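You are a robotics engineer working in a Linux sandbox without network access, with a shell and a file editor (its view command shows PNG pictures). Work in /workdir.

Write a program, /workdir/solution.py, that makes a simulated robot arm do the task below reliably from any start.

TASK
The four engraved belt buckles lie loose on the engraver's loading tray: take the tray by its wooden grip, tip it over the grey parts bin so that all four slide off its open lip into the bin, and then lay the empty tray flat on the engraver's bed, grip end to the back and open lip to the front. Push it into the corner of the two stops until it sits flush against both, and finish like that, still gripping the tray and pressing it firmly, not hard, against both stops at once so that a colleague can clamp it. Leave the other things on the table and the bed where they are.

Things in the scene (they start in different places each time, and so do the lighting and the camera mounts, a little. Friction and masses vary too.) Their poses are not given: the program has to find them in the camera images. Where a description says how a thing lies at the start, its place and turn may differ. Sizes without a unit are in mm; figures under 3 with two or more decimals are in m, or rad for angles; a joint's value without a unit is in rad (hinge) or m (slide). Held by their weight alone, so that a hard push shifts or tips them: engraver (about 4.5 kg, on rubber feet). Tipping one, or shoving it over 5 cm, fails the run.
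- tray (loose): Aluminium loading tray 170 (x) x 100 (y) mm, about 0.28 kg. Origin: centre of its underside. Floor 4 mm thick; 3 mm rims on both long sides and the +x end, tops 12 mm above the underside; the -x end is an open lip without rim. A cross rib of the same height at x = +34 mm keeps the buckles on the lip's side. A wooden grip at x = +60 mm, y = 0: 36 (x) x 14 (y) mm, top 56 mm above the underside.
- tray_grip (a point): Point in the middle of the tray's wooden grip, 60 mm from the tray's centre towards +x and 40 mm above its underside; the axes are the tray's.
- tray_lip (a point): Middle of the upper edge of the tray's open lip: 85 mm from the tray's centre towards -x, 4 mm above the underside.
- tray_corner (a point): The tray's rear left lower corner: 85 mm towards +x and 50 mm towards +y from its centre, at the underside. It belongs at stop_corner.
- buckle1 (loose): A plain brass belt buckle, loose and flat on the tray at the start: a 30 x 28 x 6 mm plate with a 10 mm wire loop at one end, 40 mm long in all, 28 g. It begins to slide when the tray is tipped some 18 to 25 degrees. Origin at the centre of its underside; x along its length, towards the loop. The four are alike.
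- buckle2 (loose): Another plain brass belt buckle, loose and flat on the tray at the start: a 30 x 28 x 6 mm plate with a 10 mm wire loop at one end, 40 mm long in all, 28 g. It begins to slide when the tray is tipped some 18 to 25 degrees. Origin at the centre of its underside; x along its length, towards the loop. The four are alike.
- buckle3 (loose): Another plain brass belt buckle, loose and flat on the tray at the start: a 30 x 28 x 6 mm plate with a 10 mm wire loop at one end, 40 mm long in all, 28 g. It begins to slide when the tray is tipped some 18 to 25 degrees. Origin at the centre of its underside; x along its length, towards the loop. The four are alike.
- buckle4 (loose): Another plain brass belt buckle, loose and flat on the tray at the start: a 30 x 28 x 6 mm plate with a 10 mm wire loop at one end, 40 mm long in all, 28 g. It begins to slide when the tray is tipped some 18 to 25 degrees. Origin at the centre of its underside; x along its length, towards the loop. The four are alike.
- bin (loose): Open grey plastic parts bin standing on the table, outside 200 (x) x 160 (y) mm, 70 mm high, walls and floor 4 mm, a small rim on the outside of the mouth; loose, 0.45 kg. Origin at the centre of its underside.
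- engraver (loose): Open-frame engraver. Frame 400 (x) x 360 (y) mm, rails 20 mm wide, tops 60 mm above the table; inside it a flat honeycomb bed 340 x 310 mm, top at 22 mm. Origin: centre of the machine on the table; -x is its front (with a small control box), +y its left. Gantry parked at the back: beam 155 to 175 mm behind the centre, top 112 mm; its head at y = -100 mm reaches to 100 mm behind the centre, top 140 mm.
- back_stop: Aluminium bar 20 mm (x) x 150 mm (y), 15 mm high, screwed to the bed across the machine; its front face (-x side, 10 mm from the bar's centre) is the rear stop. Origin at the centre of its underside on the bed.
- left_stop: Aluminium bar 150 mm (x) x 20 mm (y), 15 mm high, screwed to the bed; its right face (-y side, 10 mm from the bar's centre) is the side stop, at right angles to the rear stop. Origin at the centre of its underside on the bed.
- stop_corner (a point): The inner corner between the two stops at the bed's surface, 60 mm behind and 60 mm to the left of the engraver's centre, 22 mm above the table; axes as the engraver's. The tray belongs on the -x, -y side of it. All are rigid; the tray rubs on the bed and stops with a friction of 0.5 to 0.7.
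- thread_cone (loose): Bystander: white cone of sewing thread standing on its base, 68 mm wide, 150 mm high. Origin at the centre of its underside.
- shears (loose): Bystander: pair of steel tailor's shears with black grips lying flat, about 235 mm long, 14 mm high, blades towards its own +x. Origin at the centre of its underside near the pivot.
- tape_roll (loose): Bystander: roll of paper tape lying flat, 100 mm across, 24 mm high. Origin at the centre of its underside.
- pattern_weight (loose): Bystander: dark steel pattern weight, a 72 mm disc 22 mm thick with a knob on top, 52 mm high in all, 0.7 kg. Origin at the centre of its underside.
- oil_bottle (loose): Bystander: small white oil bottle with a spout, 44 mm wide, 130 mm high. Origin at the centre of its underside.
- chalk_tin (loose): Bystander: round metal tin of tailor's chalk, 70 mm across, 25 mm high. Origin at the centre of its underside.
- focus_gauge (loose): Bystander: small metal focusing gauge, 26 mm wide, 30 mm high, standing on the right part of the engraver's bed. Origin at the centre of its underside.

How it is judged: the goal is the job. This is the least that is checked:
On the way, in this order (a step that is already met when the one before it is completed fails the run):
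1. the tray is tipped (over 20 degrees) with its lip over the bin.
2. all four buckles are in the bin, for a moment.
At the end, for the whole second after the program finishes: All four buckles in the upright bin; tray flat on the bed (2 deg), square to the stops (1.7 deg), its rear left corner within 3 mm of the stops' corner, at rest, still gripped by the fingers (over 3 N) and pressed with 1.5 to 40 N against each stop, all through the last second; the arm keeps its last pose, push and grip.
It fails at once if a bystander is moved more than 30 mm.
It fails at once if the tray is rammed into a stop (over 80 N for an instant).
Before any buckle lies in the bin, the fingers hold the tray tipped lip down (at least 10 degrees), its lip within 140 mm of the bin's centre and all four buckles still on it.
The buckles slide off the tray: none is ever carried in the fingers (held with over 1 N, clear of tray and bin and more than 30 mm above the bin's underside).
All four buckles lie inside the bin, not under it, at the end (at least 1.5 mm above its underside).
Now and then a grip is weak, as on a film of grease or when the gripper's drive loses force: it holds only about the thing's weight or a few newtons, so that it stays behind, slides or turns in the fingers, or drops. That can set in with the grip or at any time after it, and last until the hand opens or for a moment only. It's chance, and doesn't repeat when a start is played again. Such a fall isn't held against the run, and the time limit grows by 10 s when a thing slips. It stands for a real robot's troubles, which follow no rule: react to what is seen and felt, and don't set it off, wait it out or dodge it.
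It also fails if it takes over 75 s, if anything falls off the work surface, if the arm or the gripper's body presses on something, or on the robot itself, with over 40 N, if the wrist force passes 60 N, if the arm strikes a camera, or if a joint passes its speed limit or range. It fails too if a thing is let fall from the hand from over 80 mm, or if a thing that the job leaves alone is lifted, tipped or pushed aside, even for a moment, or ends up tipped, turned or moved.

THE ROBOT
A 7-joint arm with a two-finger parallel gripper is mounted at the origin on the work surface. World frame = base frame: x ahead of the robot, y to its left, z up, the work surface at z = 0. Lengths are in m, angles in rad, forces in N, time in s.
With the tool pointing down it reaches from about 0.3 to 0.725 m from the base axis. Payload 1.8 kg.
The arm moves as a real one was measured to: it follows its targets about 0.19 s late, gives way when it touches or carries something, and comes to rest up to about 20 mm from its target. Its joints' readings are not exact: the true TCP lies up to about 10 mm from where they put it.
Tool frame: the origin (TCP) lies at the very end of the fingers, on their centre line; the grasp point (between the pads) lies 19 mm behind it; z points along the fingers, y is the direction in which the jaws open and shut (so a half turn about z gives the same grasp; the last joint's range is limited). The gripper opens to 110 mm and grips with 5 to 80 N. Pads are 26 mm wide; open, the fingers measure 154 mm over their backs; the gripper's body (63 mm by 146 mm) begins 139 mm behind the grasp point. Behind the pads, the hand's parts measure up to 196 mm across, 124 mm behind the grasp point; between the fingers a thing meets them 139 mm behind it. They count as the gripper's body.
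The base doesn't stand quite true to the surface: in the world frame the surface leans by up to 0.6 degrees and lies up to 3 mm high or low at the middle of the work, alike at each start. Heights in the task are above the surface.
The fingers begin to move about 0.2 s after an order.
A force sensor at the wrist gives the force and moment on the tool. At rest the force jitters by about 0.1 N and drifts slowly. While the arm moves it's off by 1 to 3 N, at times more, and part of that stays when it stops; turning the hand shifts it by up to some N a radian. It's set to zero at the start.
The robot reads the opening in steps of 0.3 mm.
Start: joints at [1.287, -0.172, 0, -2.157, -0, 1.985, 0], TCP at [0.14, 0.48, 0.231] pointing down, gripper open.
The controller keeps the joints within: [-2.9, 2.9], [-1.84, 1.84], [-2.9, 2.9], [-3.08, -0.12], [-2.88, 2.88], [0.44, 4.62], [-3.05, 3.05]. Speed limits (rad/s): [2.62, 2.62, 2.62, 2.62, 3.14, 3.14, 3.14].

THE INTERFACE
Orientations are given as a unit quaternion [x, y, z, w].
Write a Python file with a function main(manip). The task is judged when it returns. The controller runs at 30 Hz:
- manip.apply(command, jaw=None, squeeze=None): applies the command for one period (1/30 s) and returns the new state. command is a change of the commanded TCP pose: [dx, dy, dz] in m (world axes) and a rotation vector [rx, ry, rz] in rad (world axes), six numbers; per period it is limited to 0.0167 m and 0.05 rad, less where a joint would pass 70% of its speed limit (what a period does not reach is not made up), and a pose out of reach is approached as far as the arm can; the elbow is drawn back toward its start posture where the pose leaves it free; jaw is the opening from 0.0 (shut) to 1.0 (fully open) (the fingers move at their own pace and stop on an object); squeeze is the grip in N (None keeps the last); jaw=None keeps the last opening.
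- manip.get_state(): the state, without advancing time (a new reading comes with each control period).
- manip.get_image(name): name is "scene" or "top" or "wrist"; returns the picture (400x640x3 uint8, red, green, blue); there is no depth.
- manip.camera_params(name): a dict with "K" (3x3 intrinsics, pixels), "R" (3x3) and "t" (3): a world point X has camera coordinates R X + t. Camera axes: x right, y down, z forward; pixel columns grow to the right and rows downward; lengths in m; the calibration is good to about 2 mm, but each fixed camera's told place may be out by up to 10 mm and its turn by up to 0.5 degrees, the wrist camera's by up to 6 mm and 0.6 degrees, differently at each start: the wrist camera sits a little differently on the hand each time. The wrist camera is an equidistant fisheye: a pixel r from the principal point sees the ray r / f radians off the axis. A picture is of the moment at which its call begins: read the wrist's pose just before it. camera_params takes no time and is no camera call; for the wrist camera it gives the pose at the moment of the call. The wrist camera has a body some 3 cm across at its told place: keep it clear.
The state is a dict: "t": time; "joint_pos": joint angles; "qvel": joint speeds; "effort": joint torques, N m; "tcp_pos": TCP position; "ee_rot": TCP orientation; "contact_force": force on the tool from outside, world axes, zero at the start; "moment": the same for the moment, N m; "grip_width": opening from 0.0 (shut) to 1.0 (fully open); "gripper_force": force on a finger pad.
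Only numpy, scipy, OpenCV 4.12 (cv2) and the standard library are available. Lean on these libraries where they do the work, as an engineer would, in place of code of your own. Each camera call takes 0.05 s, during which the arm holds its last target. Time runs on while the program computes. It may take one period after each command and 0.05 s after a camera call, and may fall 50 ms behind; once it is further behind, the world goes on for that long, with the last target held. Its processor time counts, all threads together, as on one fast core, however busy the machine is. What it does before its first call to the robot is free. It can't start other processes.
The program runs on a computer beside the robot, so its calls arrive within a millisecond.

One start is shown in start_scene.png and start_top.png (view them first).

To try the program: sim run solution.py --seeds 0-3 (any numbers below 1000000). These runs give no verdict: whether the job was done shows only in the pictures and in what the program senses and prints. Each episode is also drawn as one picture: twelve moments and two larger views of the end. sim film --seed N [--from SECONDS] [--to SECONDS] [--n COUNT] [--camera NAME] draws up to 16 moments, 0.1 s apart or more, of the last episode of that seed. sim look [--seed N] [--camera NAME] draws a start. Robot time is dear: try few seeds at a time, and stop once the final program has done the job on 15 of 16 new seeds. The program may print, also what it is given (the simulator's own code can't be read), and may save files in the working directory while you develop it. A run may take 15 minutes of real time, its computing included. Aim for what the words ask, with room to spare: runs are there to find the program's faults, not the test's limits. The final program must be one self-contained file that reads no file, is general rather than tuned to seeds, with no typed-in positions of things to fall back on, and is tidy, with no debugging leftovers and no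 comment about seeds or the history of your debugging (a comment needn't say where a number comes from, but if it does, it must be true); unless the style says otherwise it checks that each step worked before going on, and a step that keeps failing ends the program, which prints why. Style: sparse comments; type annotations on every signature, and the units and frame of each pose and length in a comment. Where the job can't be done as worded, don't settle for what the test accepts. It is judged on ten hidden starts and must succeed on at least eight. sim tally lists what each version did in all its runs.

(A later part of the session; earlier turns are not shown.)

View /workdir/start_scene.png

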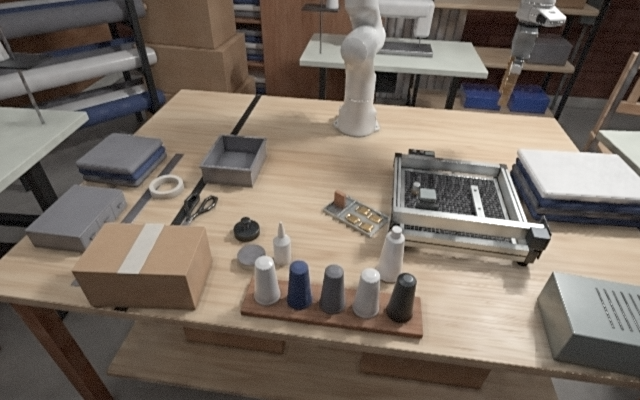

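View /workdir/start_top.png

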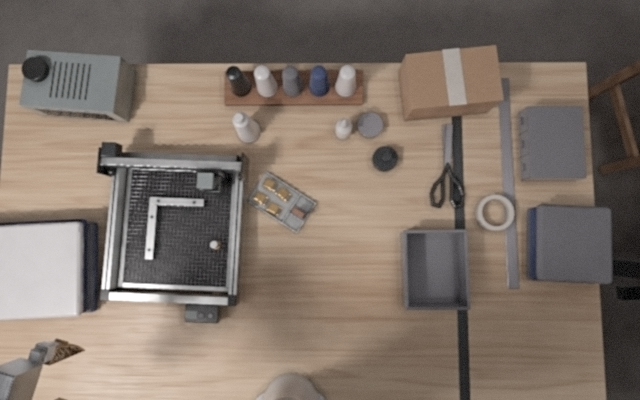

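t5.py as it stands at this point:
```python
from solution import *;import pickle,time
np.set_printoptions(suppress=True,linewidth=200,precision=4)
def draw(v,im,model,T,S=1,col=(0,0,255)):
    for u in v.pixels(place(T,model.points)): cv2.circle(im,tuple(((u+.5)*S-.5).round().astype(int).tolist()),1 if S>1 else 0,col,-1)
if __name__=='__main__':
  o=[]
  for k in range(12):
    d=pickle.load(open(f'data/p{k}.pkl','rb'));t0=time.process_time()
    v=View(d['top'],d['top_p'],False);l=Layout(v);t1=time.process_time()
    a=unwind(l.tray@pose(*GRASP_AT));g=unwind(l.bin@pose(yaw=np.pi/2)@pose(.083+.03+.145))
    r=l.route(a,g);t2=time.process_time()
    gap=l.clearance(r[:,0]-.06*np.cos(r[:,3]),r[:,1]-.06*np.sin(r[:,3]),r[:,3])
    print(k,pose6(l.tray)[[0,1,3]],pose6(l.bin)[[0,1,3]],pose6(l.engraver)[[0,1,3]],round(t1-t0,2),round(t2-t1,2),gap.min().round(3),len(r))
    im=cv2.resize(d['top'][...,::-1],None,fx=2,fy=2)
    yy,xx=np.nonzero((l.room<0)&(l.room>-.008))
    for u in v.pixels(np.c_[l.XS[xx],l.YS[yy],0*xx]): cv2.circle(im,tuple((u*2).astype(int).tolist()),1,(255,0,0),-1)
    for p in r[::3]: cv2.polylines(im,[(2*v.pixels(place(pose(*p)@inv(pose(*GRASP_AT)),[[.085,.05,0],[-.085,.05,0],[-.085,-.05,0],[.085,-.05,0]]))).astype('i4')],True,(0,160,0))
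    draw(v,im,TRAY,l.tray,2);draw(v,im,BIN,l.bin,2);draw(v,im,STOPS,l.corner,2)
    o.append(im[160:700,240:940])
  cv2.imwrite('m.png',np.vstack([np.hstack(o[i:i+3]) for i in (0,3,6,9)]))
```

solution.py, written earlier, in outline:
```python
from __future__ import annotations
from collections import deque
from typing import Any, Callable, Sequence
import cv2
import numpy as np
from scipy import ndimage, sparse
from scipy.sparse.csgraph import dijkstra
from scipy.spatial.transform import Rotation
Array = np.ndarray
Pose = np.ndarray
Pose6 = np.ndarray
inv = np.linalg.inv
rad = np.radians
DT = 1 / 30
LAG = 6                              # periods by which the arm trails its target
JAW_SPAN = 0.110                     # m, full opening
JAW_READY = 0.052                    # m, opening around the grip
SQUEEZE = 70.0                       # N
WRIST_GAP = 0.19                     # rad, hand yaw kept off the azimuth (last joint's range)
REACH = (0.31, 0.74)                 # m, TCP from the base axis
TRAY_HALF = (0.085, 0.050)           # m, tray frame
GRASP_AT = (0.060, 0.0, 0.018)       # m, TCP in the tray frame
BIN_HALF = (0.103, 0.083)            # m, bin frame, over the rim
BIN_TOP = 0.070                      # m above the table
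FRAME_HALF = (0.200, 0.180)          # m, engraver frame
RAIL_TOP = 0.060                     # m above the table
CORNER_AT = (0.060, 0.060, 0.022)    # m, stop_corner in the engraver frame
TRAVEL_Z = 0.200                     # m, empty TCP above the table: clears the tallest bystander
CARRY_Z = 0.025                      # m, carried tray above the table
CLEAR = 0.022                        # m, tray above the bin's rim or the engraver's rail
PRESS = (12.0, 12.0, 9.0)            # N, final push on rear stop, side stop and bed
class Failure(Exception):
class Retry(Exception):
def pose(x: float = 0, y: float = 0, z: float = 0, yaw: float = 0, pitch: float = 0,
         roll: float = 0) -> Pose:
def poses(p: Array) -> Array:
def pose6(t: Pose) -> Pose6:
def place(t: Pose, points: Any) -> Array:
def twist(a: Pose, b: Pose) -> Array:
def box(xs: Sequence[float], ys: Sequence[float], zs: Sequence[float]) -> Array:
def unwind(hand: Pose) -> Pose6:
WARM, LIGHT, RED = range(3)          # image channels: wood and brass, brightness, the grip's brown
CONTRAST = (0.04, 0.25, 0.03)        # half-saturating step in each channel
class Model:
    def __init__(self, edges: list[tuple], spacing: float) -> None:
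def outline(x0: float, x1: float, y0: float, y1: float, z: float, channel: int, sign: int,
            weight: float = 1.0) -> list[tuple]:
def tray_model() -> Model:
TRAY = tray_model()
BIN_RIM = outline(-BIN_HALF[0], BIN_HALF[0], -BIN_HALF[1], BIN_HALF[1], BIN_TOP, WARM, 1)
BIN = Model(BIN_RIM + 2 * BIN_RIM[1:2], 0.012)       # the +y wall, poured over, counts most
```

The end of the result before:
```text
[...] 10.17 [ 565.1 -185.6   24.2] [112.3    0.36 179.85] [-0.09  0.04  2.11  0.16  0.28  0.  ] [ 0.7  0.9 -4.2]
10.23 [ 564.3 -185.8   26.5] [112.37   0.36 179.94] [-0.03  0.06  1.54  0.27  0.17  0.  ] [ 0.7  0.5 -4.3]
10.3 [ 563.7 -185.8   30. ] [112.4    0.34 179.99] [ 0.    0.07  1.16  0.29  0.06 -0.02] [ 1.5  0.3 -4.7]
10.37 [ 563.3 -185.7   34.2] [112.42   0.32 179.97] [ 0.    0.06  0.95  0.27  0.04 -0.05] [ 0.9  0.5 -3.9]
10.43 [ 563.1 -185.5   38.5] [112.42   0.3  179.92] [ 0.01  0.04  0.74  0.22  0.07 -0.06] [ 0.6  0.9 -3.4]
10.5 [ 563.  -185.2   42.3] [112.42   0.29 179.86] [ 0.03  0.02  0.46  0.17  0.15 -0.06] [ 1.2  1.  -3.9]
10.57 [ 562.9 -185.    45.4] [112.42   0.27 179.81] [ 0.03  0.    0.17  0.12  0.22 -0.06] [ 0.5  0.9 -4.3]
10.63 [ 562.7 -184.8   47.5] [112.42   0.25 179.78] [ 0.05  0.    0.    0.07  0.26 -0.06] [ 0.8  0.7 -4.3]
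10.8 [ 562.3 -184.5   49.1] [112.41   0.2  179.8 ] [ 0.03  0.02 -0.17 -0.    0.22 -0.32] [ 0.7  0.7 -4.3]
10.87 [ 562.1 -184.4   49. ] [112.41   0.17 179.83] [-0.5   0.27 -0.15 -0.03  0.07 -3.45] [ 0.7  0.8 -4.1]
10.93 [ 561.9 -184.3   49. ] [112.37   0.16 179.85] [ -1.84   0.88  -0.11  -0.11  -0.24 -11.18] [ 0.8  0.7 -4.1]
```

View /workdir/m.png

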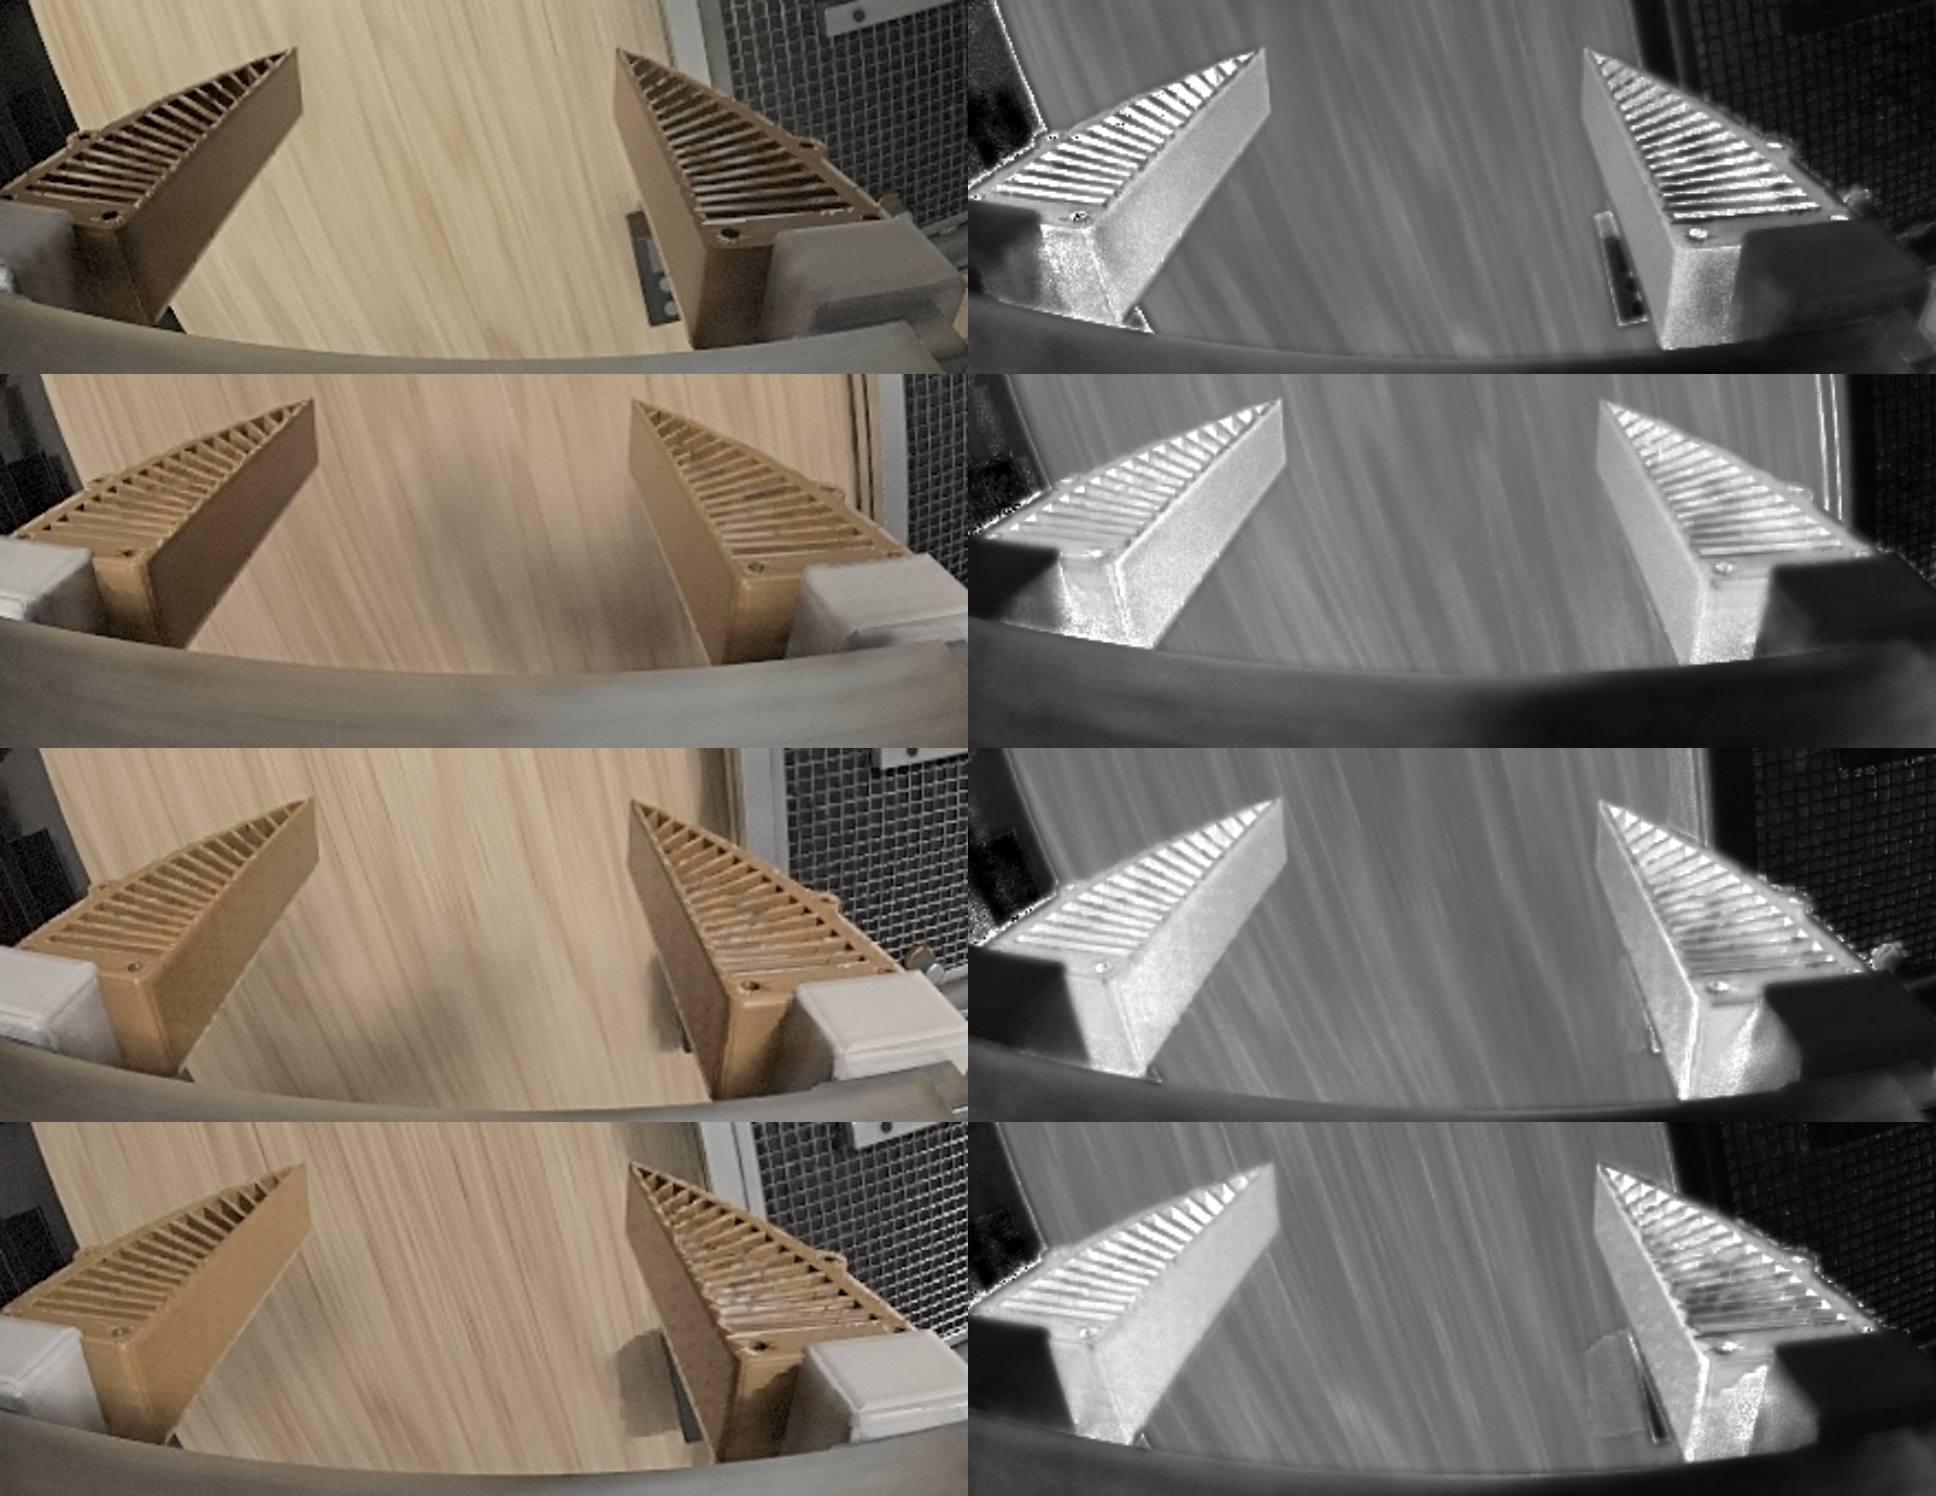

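```bash
cd /workdir; cat > t7.py <<'E'
from solution import *;import pickle
from scipy.optimize import minimize
np.set_printoptions(suppress=True,linewidth=200,precision=4)
def fingers(g):
    xf,xb,w,xf2,w2,xb2,w3=g;e=[]
    for s in(-1,1):
        e+=[((xf,s*w,0),(xb,s*w,0),(0,s),WARM,2,True),((xf,s*w,0),(xf2,s*w2,.06),(.8,-.6*s),WARM,1,True),((xb,s*w,0),(xb2,s*w3,.06),(-.7,.7*s),WARM,1,True)]
    return Model(e,.003)
V=[]
for k in range(12):
    d=pickle.load(open(f'data/p{k}.pkl','rb'));s=d['s'];H=pose(*s['tcp_pos']);H[:3,:3]=Rotation.from_quat(s['ee_rot']).as_matrix()@Arm.FLIP
    V.append((View(d['wrist'],d['wrist_p'],True),H,d['wrist']))
g=np.array([-.010,.010,.055,-.013,.075,.013,.055])
for it in range(4):
    m=fingers(g);F=[v.fit(m,H,(.004,.004,.004,.005,0,0),(.005,.002,.001)) for v,H,_ in V]
    E=np.array([pose6(inv(H)@f[0]) for (v,H,_),f in zip(V,F)]);print(E.mean(0),E.std(0),np.mean([f[1] for f in F]))
    P=[H@pose(*(e-E.mean(0))) for (v,H,_),e in zip(V,E)]
    def c(x): 
        m=fingers(x*1e-3);return -np.mean([v.scorer(m,p,.003 if it<1 else .001)(p[None])[0] for (v,_,_),p in zip(V,P)])+.001*((x[5]-13)**2+(x[3]+13)**2)
    g=minimize(c,g*1e3,method='Powell',options=dict(maxfev=150,xtol=.05,direc=np.eye(7)*.5),bounds=[(x-5,x+5) for x in g*1e3]).x*1e-3;print(g)
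print(E,[round(f[1],2) for f in F])
from t5 import draw
o=[]
for (v,H,im),p in list(zip(V,P))[:6]:
    im=cv2.resize(im[...,::-1],None,fx=3,fy=3);draw(v,im,fingers(g),p,3);o.append(im[600:960,390:1380])
cv2.imwrite('m.png',np.vstack([np.hstack(o[i:i+2]) for i in(0,2,4)]))
E
python3 t7.py; python3 - <<'E'
import pickle,numpy as np,glob
np.set_printoptions(suppress=True,linewidth=200)
L,I=pickle.load(open('/workdir/log/r22696238.pkl','rb'))
C=np.cumsum([c[:3] for s,c,j in L],0)+I[0][1]['tcp_pos']
for i in range(0,130,3):
  s,c,j=L[i];print(round(s['t'],2),(s['tcp_pos']*1e3).round(1),(C[i]*1e3).round(1),((s['tcp_pos']-C[max(i-6,0)])*1e3).round(1),(c*1e3).round(1),s['qvel'].round(2))
E
```

View /workdir/m.png

```text
[-0.001   0.0001  0.0022  0.0014  0.      0.    ] [0.0025 0.002  0.0021 0.0036 0.     0.    ] 0.4354427804549535
[-0.0098  0.0126  0.0565 -0.0133  0.079   0.0129  0.0539]
[ 0.0001 -0.0001 -0.0001  0.0027  0.      0.    ] [0.0024 0.0023 0.002  0.005  0.     0.    ] 0.4729025438427925
[-0.0104  0.0147  0.056  -0.0125  0.0788  0.0119  0.0542]
[-0.0003 -0.0002  0.0019  0.0009  0.      0.    ] [0.0024 0.0021 0.0017 0.0033 0.     0.    ] 0.4955761830012004
[-0.0106  0.0148  0.0558 -0.0128  0.077   0.0122  0.0543]
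[-0.0003 -0.0002  0.0013  0.0019  0.      0.    ] [0.0024 0.0022 0.0016 0.0023 0.     0.    ] 0.505892184873422
[-0.0106  0.0147  0.0557 -0.0131  0.0769  0.0122  0.0543]
[[ 0.0017 -0.0041  0.0007  0.0042  0.      0.    ]
 [-0.0055  0.0015 -0.0011  0.0005  0.     -0.    ]
 [ 0.0024  0.0013  0.0021  0.0002  0.      0.    ]
 [-0.0012 -0.0004  0.0028  0.0027  0.      0.    ]
 [-0.0026  0.0008 -0.0013  0.0011  0.      0.    ]
 [-0.0003  0.0017  0.0043  0.0017  0.      0.    ]
 [-0.0014  0.0026  0.0014  0.0028  0.      0.    ]
 [-0.0003 -0.0016  0.0014  0.007   0.      0.    ]
 [ 0.0006 -0.0019  0.0015 -0.0008  0.      0.    ]
 [ 0.002  -0.0037  0.0003  0.004   0.      0.    ]
 [ 0.0033  0.0026 -0.0001 -0.0016  0.      0.    ]
 [-0.0027 -0.0011  0.0033  0.0009  0.      0.    ]] [0.5, 0.47, 0.42, 0.51, 0.46, 0.55, 0.45, 0.54, 0.58, 0.49, 0.55, 0.56]
0.63 [139.9 479.6 228.3] [139.9 479.6 228.3] [ 0. -0. -0.] [0. 0. 0. 0. 0. 0.] [-0.  0.  0.  0.  0. -0. -0.]
0.73 [139.9 479.6 228.3] [140.4 479.4 228.3] [0. 0. 0.] [ 0.4 -0.1 -0.   0.  -0.   0.4] [ 0. -0. -0.  0.  0. -0. -0.]
0.83 [139.9 479.6 228.3] [146.7 477.8 228. ] [0. 0. 0.] [ 3.3 -0.9 -0.1  0.  -0.   3. ] [-0. -0.  0.  0. -0.  0.  0.]
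0.93 [140.6 479.4 228.3] [165.9 472.6 227.3] [ 0.3 -0.1  0. ] [ 8.  -2.2 -0.3  0.1 -0.   7.3] [ 0.    0.   -0.04  0.    0.   -0.   -0.  ]
1.03 [146.  477.7 228.2] [196.4 463.7 226.2] [-0.7 -0.   0.2] [11.  -3.3 -0.4  0.1 -0.  10.4] [-0.01  0.   -0.2  -0.    0.    0.   -0.32]
1.13 [161.7 472.5 227.6] [231.1 451.9 224.9] [-4.1 -0.1  0.3] [11.7 -4.2 -0.4  0.1 -0.3 11.1] [-0.16  0.02 -0.32 -0.   -0.01 -0.   -0.7 ]
1.23 [190.1 461.9 225.9] [266.8 437.6 223.7] [-6.3 -1.8 -0.3] [11.9 -5.  -0.4  0.1 -0.7 11.5] [-0.3   0.05 -0.42  0.   -0.04  0.04 -0.96]
1.33 [226.4 447.5 223.5] [301.7 421.4 222.5] [-4.7 -4.4 -1.5] [11.4 -5.6 -0.4  0.1 -0.9 11.7] [-0.37  0.1  -0.44  0.06 -0.05  0.05 -1.07]
1.43 [264.5 430.9 221.5] [334.2 403.5 221.5] [-2.3 -6.7 -2.2] [10.5 -6.1 -0.3  0.  -1.1 11.8] [-0.38  0.14 -0.42  0.11 -0.03  0.05 -1.09]
1.53 [300.3 413.3 219.9] [363.8 384.  220.7] [-1.4 -8.1 -2.6] [ 9.6 -6.7 -0.3 -0.2 -1.  11.7] [-0.37  0.15 -0.36  0.13 -0.02  0.04 -1.06]
1.63 [332.2 395.1 218.7] [391.1 362.8 219.9] [-2.  -8.4 -2.8] [ 8.9 -7.3 -0.3 -0.3 -0.9 11.3] [-0.36  0.14 -0.31  0.13 -0.02  0.03 -1.01]
1.73 [360.7 376.1 217.7] [416.5 339.5 219.1] [-3.2 -7.9 -2.9] [ 8.3 -8.  -0.3 -0.4 -0.7 10.9] [-0.35  0.13 -0.27  0.12 -0.01  0.02 -0.97]
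1.83 [386.7 355.8 216.9] [440.4 314.2 218.3] [-4.4 -7.  -3. ] [ 7.8 -8.6 -0.3 -0.5 -0.5 10.4] [-0.36  0.11 -0.25  0.1  -0.    0.02 -0.96]
1.93 [411.1 333.4 216.1] [462.7 287.  217.3] [-5.5 -6.2 -3. ] [ 7.2 -9.3 -0.3 -0.5 -0.3 10. ] [-0.38  0.1  -0.25  0.1   0.    0.02 -0.96]
2.03 [434.4 308.5 215.3] [483.1 258.1 216.3] [-6.  -5.8 -2.9] [ 6.6 -9.8 -0.4 -0.4 -0.2  9.7] [-0.4   0.1  -0.24  0.09  0.    0.02 -0.96]
2.13 [456.4 281.2 214.5] [501.6 227.6 215.1] [-6.2 -5.9 -2.9] [  6.  -10.3  -0.4  -0.4   0.    9.6] [-0.42  0.09 -0.23  0.08  0.    0.02 -0.96]
2.23 [476.8 251.7 213.5] [518.2 196.1 214. ] [-6.3 -6.4 -2.8] [  5.3 -10.6  -0.4  -0.2   0.    9.6] [-0.44  0.09 -0.22  0.08  0.    0.02 -0.96]
2.33 [495.3 220.6 212.4] [532.7 163.8 212.8] [-6.4 -7.  -2.7] [  4.6 -10.8  -0.4  -0.    0.    9.5] [-0.45  0.1  -0.21  0.08  0.    0.01 -0.96]
2.43 [511.7 188.2 211.3] [545.  131.  211.7] [-6.6 -7.9 -2.7] [  3.8 -11.   -0.4   0.1   0.1   9.4] [-0.46  0.1  -0.2   0.08  0.    0.02 -0.95]
2.53 [525.8 154.9 210.3] [555.   97.6 210.6] [-6.9 -8.9 -2.6] [  3.1 -11.2  -0.4   0.2   0.2   9.3] [-0.47  0.1  -0.18  0.08  0.    0.01 -0.95]
2.63 [537.5 120.9 209.2] [562.9  63.8 209.4] [ -7.5 -10.   -2.5] [  2.4 -11.3  -0.4   0.6   0.3   9.1] [-0.48  0.1  -0.17  0.08  0.02  0.01 -0.94]
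2.73 [546.7  87.5 208.1] [568.7  29.8 208.3] [ -8.3 -10.2  -2.4] [  1.7 -11.4  -0.4   0.8   0.3   9. ] [-0.49  0.11 -0.15  0.09  0.07  0.   -0.96]
2.83 [553.7  54.3 207. ] [572.5  -4.7 207.2] [-9.2 -9.6 -2.4] [  1.  -11.5  -0.4   0.6   0.1   9. ] [-0.5   0.11 -0.14  0.09  0.1  -0.   -0.96]
2.93 [558.9  20.8 205.9] [574.2 -39.5 206.1] [-9.8 -9.  -2.4] [  0.3 -11.6  -0.4   0.4   0.    9. ] [-0.51  0.12 -0.13  0.1   0.11 -0.   -0.96]
3.03 [562.2 -13.1 204.8] [573.7 -74.4 204.9] [-10.3  -8.4  -2.4] [ -0.4 -11.7  -0.4   0.1   0.    9. ] [-0.53  0.12 -0.12  0.1   0.1   0.   -0.96]
3.13 [563.5 -47.4 203.6] [ 571.2 -109.2  203.6] [-10.7  -7.9  -2.5] [ -1.1 -11.5  -0.6   0.1   0.    8.8] [-0.54  0.12 -0.1   0.1   0.1   0.   -0.95]
3.23 [562.8 -81.8 202.4] [ 567.6 -139.5  197.9] [-11.   -7.4  -2.5] [-1.2 -9.1 -2.9  0.1  0.   7. ] [-0.54  0.13 -0.09  0.1   0.1  -0.   -0.94]
3.33 [ 559.7 -115.   200.4] [ 565.1 -157.8  180.3] [-11.5  -5.8  -3.2] [-0.6 -4.5 -7.5 -0.1  0.   3.4] [-0.54  0.13 -0.05  0.07  0.11  0.03 -0.86]
3.43 [ 556.3 -143.   194.7] [ 564.3 -163.6  150.6] [-11.3  -3.5  -3.2] [ -0.2  -0.9 -10.7  -0.3   0.    0.6] [-0.46  0.2  -0.   -0.01  0.15  0.19 -0.67]
3.53 [ 556.2 -162.   181.3] [ 564.  -163.8  120.1] [-8.9 -4.2  1. ] [-0.1  0.1 -9.4 -0.5  0.2  0. ] [-0.29  0.3   0.05 -0.18  0.2   0.48 -0.43]
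3.63 [ 557.6 -169.4  156.5] [ 563.2 -162.3   99.8] [-6.7 -5.8  5.9] [-0.3  0.6 -5.3 -0.4  0.5  0. ] [-0.22  0.4   0.2  -0.31  0.2   0.64 -0.2 ]
3.73 [ 557.5 -168.1  125.8] [ 562.2 -160.2   91. ] [-6.5 -4.3  5.7] [-0.3  0.7 -2.  -0.1  0.1 -0.3] [-0.15  0.43  0.26 -0.27  0.12  0.55 -0.04]
3.83 [ 556.  -163.7   99.5] [ 561.4 -158.7   88.6] [-7.2 -1.4 -0.3] [-0.2  0.4 -0.3  0.1 -0.6 -0.7] [-0.12  0.32  0.24 -0.15  0.04  0.35  0.  ]
3.93 [ 555.  -159.8   84.1] [ 560.9 -158.3   89.9] [-7.2  0.4 -6.9] [-0.1  0.   0.8  0.5 -1.5 -1.3] [-0.12  0.13  0.19 -0.06  0.    0.16  0.  ]
4.03 [ 555.4 -157.7   79.8] [ 560.5 -158.5   93.8] [-6.   0.9 -8.8] [-0.1 -0.1  1.4  0.5 -1.8 -1.8] [-0.14 -0.01  0.14  0.   -0.    0.04  0.  ]
4.13 [ 556.7 -158.4   81. ] [ 560.  -158.9   98.1] [-4.1 -0.2 -8.8] [-0.2 -0.1  1.4  0.4 -1.4 -1.7] [-0.15 -0.06  0.12  0.    0.    0.01 -0.  ]
4.23 [ 558.  -160.1   84.7] [ 559.1 -159.1  102. ] [-2.6 -1.6 -9. ] [-0.3 -0.   1.2  0.1 -0.8 -1.4] [-0.16 -0.1   0.11 -0.   -0.    0.   -0.  ]
4.33 [ 559.8 -161.5   89.9] [ 557.9 -159.1  104.8] [-0.2 -2.5 -8.2] [-0.5  0.   0.8  0.  -0.  -1. ] [-0.15 -0.11  0.12 -0.    0.   -0.   -0.  ]
4.43 [ 561.7 -161.9   95. ] [ 556.2 -158.9  106.2] [ 2.5 -2.8 -7. ] [-0.6  0.1  0.3 -0.2  0.5 -0.7] [-0.13 -0.1   0.12 -0.02 -0.    0.    0.  ]
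4.53 [ 562.3 -161.2   98.5] [ 554.1 -158.6  106.5] [ 4.4 -2.1 -6.2] [-0.7  0.1  0.  -0.6  1.2 -0.6] [-0.12 -0.09  0.12 -0.04 -0.    0.    0.  ]
4.63 [ 561.5 -160.1  100.2] [ 552.  -158.6  106.4] [ 5.4 -1.2 -6.1] [-0.7  0.  -0.1 -0.9  1.5 -0.7] [-0.11 -0.07  0.12 -0.05 -0.04 -0.    0.01]
4.73 [ 559.7 -159.5  100.3] [ 550.1 -158.6  105.9] [ 5.6 -0.9 -6.2] [-0.6 -0.  -0.2 -1.   1.5 -0.8] [-0.1  -0.04  0.12 -0.05 -0.08 -0.    0.06]
4.83 [ 557.7 -159.2   99.6] [ 548.8 -158.7  105.5] [ 5.8 -0.6 -6.7] [-0.4 -0.  -0.1 -0.8  1.2 -0.7] [-0.1  -0.02  0.11 -0.04 -0.08 -0.    0.08]
4.93 [ 556.1 -158.9   98.8] [ 547.9 -158.8  105.3] [ 6.  -0.3 -7.2] [-0.2 -0.1 -0.  -0.6  0.9 -0.6] [-0.09 -0.01  0.11 -0.03 -0.08  0.    0.08]
```

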